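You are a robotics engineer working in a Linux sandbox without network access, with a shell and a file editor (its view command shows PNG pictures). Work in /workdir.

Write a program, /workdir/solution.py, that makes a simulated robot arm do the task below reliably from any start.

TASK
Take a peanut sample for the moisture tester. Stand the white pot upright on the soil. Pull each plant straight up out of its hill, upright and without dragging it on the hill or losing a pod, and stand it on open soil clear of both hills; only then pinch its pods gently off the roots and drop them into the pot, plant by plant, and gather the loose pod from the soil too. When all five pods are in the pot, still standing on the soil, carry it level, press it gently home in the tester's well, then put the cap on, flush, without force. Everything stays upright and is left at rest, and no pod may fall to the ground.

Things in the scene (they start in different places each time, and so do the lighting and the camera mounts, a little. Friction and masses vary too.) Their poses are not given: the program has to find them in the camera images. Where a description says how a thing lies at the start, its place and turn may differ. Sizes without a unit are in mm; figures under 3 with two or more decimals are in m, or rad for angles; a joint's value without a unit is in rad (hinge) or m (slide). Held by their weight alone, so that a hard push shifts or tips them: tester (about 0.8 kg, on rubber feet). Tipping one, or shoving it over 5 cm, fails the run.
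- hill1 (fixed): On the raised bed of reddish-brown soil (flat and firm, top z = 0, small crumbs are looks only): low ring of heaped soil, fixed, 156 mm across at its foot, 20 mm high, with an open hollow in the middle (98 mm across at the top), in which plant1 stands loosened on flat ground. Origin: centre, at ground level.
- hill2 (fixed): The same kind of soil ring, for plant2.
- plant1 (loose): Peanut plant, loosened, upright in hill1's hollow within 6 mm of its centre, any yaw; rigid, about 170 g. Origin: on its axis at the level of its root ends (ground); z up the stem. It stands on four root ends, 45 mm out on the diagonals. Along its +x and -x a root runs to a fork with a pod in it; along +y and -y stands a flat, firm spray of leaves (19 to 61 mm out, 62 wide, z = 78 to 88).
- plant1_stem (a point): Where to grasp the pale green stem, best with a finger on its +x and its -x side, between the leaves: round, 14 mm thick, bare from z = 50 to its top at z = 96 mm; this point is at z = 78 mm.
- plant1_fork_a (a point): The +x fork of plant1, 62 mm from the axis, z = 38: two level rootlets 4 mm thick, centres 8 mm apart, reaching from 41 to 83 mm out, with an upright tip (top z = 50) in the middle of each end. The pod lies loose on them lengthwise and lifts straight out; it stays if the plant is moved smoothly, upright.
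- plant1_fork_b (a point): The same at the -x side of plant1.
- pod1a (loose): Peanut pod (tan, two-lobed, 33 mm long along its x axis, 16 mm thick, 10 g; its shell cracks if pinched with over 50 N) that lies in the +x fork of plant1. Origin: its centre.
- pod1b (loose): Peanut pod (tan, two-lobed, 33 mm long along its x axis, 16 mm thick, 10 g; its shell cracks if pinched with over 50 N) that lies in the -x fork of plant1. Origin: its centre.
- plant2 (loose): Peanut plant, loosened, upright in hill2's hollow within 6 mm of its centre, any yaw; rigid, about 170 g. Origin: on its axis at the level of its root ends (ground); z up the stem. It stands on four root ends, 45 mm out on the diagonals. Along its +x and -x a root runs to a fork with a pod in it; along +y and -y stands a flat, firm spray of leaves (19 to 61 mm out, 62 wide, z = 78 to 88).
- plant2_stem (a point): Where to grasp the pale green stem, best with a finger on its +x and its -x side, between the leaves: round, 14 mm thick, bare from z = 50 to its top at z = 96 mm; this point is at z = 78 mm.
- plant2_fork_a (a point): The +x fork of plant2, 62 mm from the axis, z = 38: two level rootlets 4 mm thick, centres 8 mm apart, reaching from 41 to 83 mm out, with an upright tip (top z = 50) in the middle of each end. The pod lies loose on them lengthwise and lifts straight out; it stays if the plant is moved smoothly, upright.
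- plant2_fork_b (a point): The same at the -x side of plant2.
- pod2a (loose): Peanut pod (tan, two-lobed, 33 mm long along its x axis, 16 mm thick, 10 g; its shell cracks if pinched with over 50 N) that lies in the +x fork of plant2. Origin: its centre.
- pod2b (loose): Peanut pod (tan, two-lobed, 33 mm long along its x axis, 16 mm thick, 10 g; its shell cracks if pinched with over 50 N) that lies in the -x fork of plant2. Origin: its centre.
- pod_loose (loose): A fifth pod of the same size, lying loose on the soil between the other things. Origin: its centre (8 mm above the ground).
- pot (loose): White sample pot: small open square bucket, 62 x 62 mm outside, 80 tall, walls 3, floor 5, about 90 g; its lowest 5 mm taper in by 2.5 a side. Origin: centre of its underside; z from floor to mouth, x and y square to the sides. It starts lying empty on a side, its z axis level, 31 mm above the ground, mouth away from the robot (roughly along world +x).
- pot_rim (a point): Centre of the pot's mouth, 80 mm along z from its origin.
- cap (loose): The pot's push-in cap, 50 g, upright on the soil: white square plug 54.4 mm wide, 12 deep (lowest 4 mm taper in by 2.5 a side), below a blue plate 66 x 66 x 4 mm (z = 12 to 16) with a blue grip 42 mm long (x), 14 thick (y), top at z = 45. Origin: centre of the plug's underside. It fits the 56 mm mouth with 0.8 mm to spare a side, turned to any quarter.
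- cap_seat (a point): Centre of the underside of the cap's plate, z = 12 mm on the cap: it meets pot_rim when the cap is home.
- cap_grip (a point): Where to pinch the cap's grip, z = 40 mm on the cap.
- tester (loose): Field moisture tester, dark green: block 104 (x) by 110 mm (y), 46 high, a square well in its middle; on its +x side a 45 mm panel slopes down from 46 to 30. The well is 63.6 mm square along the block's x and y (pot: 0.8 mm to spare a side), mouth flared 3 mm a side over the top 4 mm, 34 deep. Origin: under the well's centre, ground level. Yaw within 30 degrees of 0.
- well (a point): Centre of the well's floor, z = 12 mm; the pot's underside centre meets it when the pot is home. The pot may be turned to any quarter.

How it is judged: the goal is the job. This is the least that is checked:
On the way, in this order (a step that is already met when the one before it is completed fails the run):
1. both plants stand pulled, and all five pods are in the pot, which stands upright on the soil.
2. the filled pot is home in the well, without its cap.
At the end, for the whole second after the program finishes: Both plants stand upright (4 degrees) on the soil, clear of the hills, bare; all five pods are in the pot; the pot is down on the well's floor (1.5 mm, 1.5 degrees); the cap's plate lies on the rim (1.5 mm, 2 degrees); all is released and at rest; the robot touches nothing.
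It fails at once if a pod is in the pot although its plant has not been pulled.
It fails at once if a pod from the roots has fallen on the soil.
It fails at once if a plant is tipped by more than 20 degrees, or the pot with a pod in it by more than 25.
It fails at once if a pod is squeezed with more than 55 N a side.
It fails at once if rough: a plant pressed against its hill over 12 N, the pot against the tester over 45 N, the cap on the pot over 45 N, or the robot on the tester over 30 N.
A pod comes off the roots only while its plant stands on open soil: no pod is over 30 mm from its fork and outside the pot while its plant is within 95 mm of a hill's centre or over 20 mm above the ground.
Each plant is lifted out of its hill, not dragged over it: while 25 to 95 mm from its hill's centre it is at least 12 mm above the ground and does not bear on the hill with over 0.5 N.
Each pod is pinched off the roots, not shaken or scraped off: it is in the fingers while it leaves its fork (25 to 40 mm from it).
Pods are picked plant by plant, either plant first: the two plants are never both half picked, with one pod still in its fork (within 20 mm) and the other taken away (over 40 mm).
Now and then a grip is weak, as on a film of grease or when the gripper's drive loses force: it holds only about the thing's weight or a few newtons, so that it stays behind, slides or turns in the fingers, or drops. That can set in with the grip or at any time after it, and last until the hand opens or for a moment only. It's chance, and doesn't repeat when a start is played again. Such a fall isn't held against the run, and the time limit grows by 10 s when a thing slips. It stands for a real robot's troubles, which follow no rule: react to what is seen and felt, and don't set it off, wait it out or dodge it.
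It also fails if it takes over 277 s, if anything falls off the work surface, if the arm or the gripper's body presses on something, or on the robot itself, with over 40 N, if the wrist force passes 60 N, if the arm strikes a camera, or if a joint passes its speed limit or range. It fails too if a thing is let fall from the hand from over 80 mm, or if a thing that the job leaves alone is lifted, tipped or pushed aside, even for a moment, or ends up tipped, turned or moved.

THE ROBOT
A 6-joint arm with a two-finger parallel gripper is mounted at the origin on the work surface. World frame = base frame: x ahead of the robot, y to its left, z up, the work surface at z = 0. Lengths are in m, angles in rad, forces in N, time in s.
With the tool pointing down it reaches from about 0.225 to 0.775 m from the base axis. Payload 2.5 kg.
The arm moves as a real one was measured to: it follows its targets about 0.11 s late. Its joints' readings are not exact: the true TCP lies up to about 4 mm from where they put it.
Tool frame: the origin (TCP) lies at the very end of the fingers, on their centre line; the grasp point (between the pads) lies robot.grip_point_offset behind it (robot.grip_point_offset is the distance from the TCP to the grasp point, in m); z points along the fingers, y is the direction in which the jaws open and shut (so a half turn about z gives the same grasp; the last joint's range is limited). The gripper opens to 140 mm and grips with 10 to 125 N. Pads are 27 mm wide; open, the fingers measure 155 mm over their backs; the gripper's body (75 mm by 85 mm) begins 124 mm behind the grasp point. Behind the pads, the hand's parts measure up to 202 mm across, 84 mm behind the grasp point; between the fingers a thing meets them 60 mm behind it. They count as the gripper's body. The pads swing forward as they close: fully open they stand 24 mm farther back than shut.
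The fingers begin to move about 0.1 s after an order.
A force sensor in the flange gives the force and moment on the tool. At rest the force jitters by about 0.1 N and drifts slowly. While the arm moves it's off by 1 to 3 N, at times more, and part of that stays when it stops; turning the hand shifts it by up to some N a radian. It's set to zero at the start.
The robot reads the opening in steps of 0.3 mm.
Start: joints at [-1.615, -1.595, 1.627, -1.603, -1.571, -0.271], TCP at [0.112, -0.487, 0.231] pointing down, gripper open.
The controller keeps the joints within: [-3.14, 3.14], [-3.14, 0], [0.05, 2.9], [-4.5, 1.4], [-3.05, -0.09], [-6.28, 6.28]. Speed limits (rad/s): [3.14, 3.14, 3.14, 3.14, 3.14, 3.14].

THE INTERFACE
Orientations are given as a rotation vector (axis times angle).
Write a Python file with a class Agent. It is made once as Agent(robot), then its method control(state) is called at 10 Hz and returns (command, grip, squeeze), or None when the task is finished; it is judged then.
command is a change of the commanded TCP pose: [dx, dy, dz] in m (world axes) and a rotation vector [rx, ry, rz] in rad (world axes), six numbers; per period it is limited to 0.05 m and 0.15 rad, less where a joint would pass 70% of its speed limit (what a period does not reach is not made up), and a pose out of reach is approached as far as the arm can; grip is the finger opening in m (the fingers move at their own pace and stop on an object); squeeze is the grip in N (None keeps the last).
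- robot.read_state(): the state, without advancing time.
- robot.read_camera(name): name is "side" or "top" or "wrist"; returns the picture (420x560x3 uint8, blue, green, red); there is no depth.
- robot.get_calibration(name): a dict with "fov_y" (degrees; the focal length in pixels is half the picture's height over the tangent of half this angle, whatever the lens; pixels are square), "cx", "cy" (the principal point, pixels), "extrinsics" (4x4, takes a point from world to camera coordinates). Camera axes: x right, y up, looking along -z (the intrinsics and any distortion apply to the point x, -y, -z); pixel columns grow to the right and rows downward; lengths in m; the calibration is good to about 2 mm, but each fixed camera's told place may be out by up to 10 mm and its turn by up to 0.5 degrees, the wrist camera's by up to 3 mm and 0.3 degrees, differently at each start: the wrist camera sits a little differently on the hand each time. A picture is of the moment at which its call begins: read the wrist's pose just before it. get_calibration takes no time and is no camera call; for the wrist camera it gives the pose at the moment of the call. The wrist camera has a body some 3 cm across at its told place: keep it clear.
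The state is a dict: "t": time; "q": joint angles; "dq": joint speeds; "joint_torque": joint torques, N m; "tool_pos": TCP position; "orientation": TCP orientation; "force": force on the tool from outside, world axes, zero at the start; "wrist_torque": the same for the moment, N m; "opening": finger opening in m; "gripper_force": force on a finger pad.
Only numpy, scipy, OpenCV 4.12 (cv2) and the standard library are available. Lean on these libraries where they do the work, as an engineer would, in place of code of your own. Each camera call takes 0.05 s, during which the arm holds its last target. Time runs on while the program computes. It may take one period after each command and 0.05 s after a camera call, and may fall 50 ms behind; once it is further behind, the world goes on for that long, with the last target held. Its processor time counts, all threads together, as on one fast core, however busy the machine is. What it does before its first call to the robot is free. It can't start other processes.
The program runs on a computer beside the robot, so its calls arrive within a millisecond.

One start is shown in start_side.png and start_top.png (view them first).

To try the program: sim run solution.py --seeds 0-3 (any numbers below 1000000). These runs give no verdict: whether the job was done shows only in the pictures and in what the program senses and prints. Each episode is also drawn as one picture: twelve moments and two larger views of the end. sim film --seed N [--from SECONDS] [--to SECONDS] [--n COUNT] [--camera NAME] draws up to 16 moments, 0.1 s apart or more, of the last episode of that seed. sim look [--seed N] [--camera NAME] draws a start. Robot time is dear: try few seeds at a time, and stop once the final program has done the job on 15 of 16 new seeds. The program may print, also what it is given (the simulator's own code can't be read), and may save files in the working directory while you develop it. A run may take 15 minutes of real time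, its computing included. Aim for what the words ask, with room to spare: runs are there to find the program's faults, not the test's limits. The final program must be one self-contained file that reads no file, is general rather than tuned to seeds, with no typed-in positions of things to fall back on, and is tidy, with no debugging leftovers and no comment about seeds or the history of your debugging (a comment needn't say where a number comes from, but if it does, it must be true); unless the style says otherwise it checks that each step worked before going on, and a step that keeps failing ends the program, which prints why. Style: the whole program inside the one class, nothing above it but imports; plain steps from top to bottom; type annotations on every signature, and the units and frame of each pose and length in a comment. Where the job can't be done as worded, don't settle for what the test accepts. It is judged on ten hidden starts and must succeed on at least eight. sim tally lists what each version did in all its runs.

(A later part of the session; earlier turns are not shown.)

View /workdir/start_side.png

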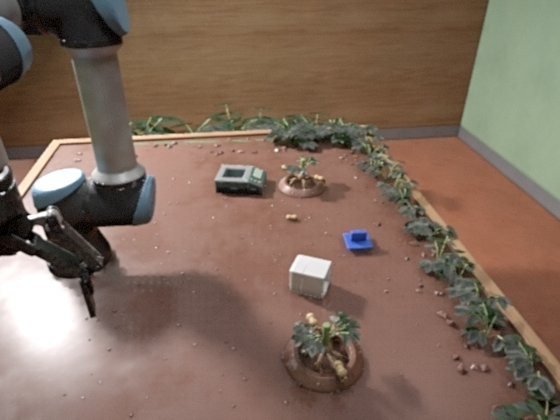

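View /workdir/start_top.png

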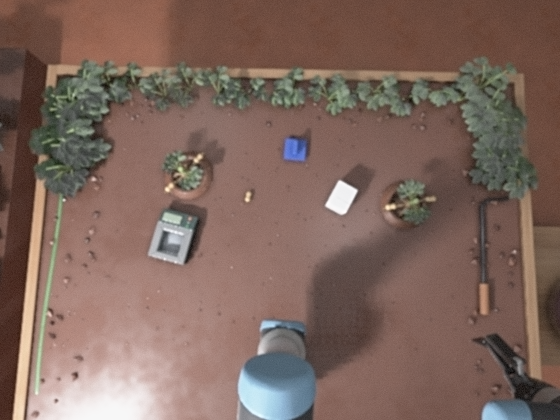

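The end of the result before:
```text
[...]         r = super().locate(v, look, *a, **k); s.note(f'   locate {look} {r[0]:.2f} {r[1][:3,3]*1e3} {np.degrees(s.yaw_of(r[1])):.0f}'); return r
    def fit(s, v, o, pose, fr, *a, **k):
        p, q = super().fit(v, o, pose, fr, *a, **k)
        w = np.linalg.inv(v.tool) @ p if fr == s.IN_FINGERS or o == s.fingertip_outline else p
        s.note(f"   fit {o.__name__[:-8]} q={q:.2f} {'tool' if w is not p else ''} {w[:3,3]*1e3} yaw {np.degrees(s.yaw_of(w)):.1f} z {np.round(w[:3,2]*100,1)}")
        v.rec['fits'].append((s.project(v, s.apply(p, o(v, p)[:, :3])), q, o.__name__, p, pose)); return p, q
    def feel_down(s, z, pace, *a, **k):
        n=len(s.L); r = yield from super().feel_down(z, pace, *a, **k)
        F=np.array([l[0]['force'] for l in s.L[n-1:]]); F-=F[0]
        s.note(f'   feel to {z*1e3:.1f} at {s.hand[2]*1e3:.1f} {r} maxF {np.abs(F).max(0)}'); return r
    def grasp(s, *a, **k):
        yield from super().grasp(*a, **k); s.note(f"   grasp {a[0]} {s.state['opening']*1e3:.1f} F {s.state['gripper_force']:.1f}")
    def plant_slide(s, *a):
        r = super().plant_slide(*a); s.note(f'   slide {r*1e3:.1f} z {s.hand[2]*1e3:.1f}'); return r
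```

```bash
cd /workdir && time sim run solution.py --seeds 100-103 2>&1 | tee f100.txt
```

```text
seed 100: ran (113.83 s, 2.73 s of it while the program computed)
  peaks (forces smoothed over 0.04 s; joint_speed as a share of its limit): {'wrist_N': 6.93, 'joint_speed': 0.54}
  printed:
      15.7 s  the pot stands upright
      23.6 s  pod 1 is in the pot
      39.4 s  plant1 stands on open soil
      48.3 s  pod 2 is in the pot
      55.9 s  pod 3 is in the pot
      68.6 s  plant2 stands on open soil
      76.9 s  pod 4 is in the pot
      83.3 s  pod 5 is in the pot
      98.3 s  the pot is home in the well
     112.4 s  the cap is on
     112.4 s  done: five pods in the capped pot, home in the tester
seed 101: ran (110.62 s, 3.27 s of it while the program computed)
  peaks (forces smoothed over 0.04 s; joint_speed as a share of its limit): {'wrist_N': 10.51, 'joint_speed': 0.42}
  printed:
      16.4 s  the pot stands upright
      25.2 s  pod 1 is in the pot
      40.1 s  plant1 stands on open soil
      48.8 s  pod 2 is in the pot
      56.1 s  pod 3 is in the pot
      69.8 s  plant2 stands on open soil
      77.8 s  pod 4 is in the pot
      84.4 s  pod 5 is in the pot
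      98.1 s  the pot is home in the well
     109.3 s  the cap is on
     109.3 s  done: five pods in the capped pot, home in the tester
seed 102: ran (114.51 s, 3.21 s of it while the program computed)
  peaks (forces smoothed over 0.04 s; joint_speed as a share of its limit): {'wrist_N': 8.91, 'joint_speed': 0.53}
  printed:
      16.3 s  the pot stands upright
      24.6 s  pod 1 is in the pot
      40.4 s  plant2 stands on open soil
      49.3 s  pod 2 is in the pot
      57.5 s  pod 3 is in the pot
      71.5 s  plant1 stands on open soil
      79.8 s  pod 4 is in the pot
      86.3 s  pod 5 is in the pot
     100.3 s  the pot is home in the well
     113.2 s  the cap is on
     113.2 s  done: five pods in the capped pot, home in the tester
seed 103: ran (123.67 s, 3.67 s of it while the program computed)
  peaks (forces smoothed over 0.04 s; joint_speed as a share of its limit): {'wrist_N': 14.28, 'joint_speed': 0.42}
  printed:
      17.0 s  the pot stands upright
      22.1 s  pod has left the fingers
      32.0 s  pod 1 is in the pot
      46.7 s  plant1 stands on open soil
      56.3 s  pod 2 is in the pot
      65.0 s  pod 3 is in the pot
      79.2 s  plant2 stands on open soil
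      87.6 s  pod 4 is in the pot
      94.2 s  pod 5 is in the pot
     108.5 s  the pot is home in the well
     122.3 s  the cap is on
     122.3 s  done: five pods in the capped pot, home in the tester
seed 100 drawn, picture: /workdir/pics/film_70_100.png
seed 101 drawn, picture: /workdir/pics/film_70_101.png
seed 102 drawn, picture: /workdir/pics/film_70_102.png
seed 103 drawn, picture: /workdir/pics/film_70_103.png
4 run

real	6m42.260s
user	0m0.083s
sys	0m0.029s
```

View /workdir/pics/film_70_100.png

View /workdir/pics/film_70_101.png

View /workdir/pics/film_70_102.png

View /workdir/pics/film_70_103.png

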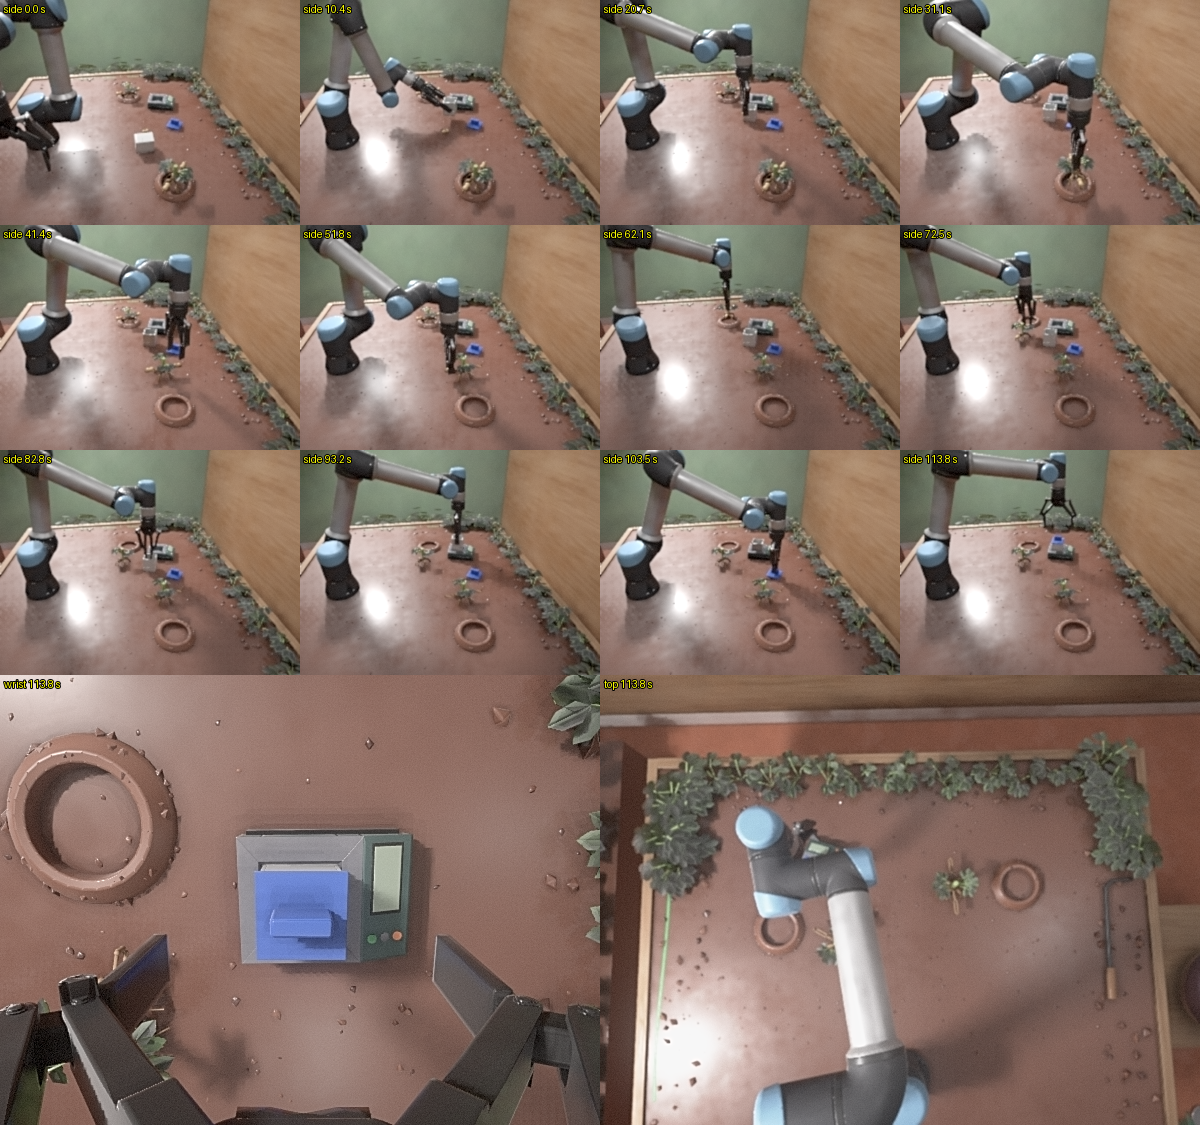

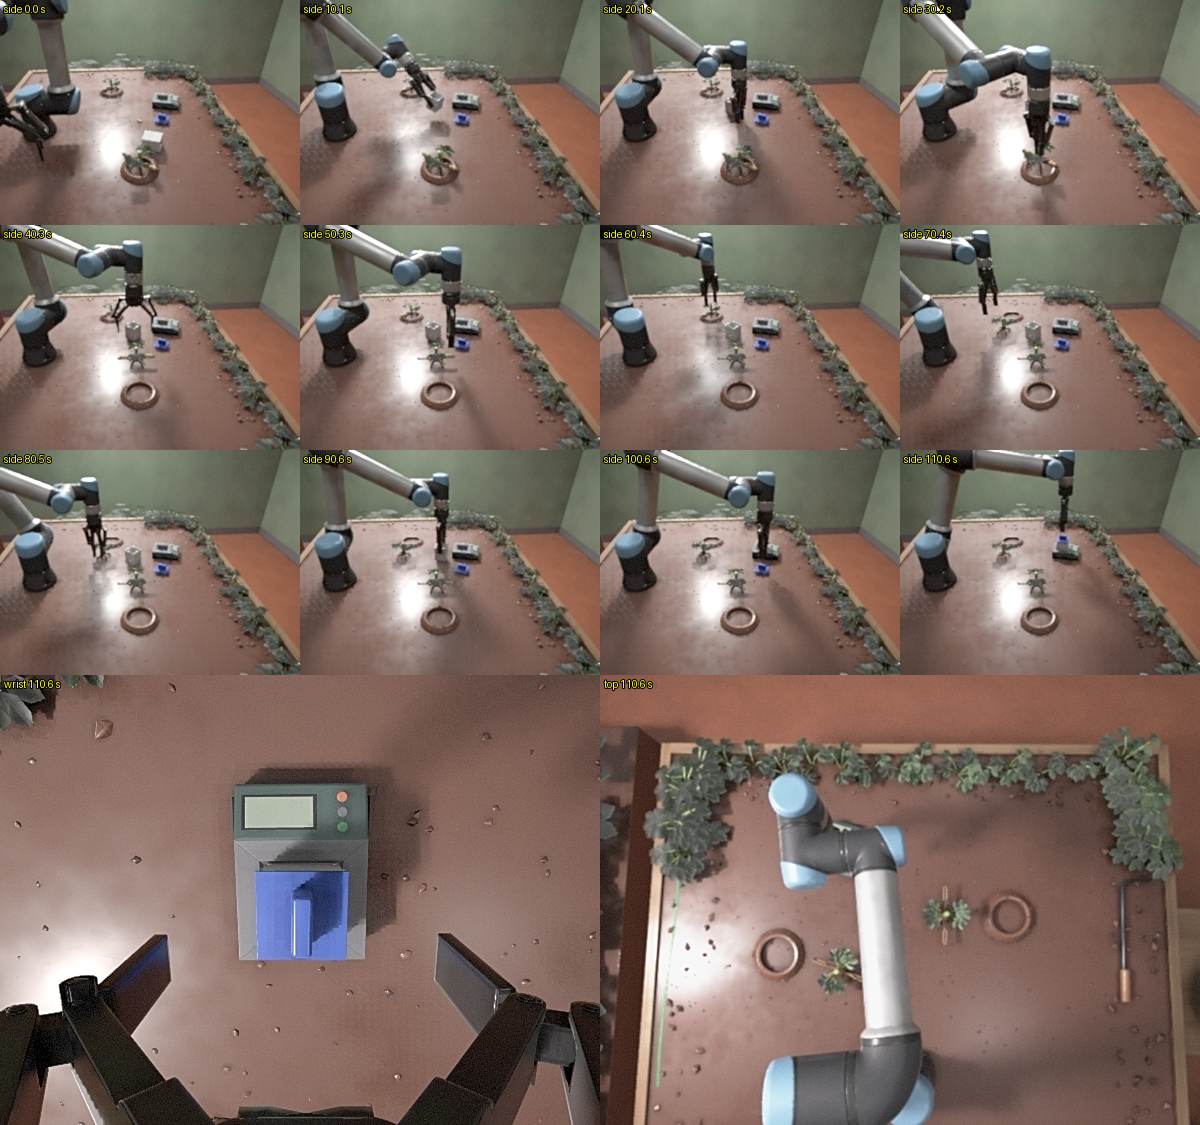

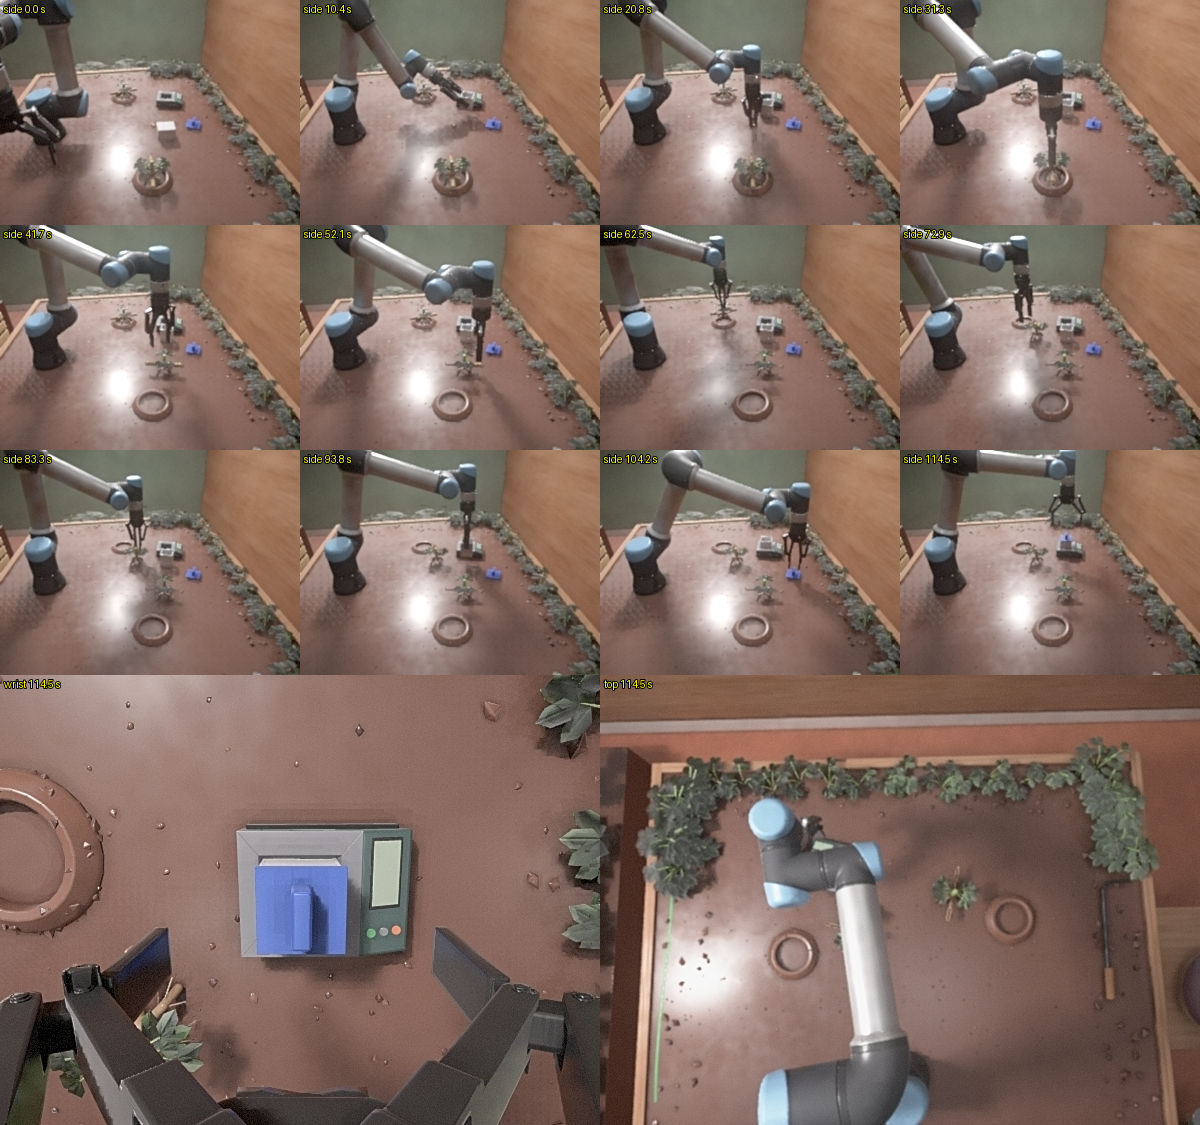

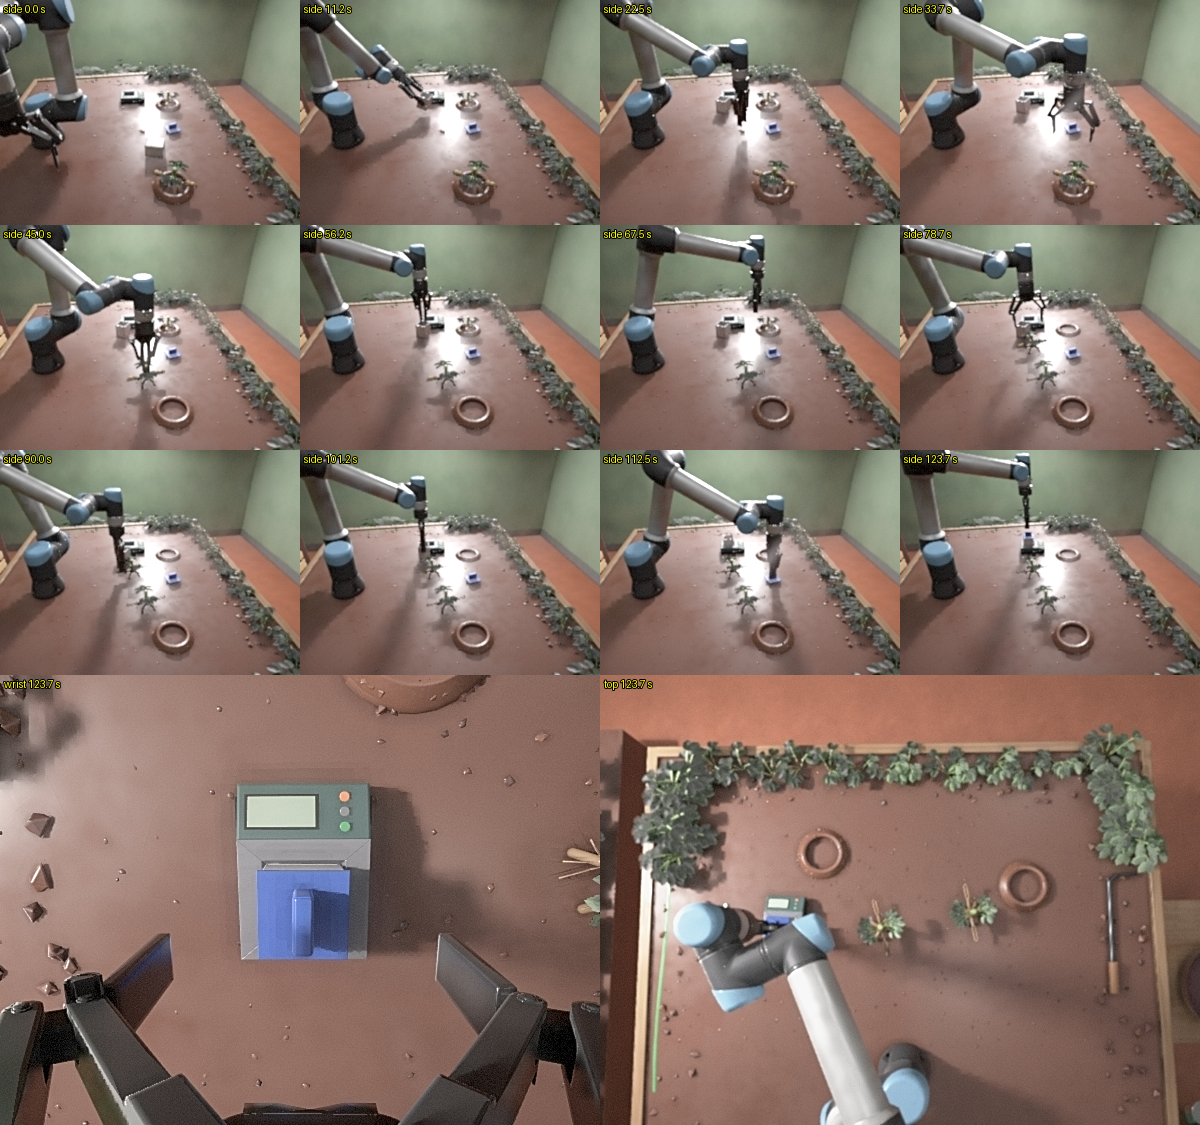

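```bash
cd /workdir && sim film --seed 103 --from 20.5 --to 23 --n 12 --camera wrist; sim film --seed 100 --from 96 --to 98.5 --n 4 --camera wrist
```

```text
picture: /workdir/pics/part_1_103.png
picture: /workdir/pics/part_2_100.png
```

View /workdir/pics/part_1_103.png

View /workdir/pics/part_2_100.png

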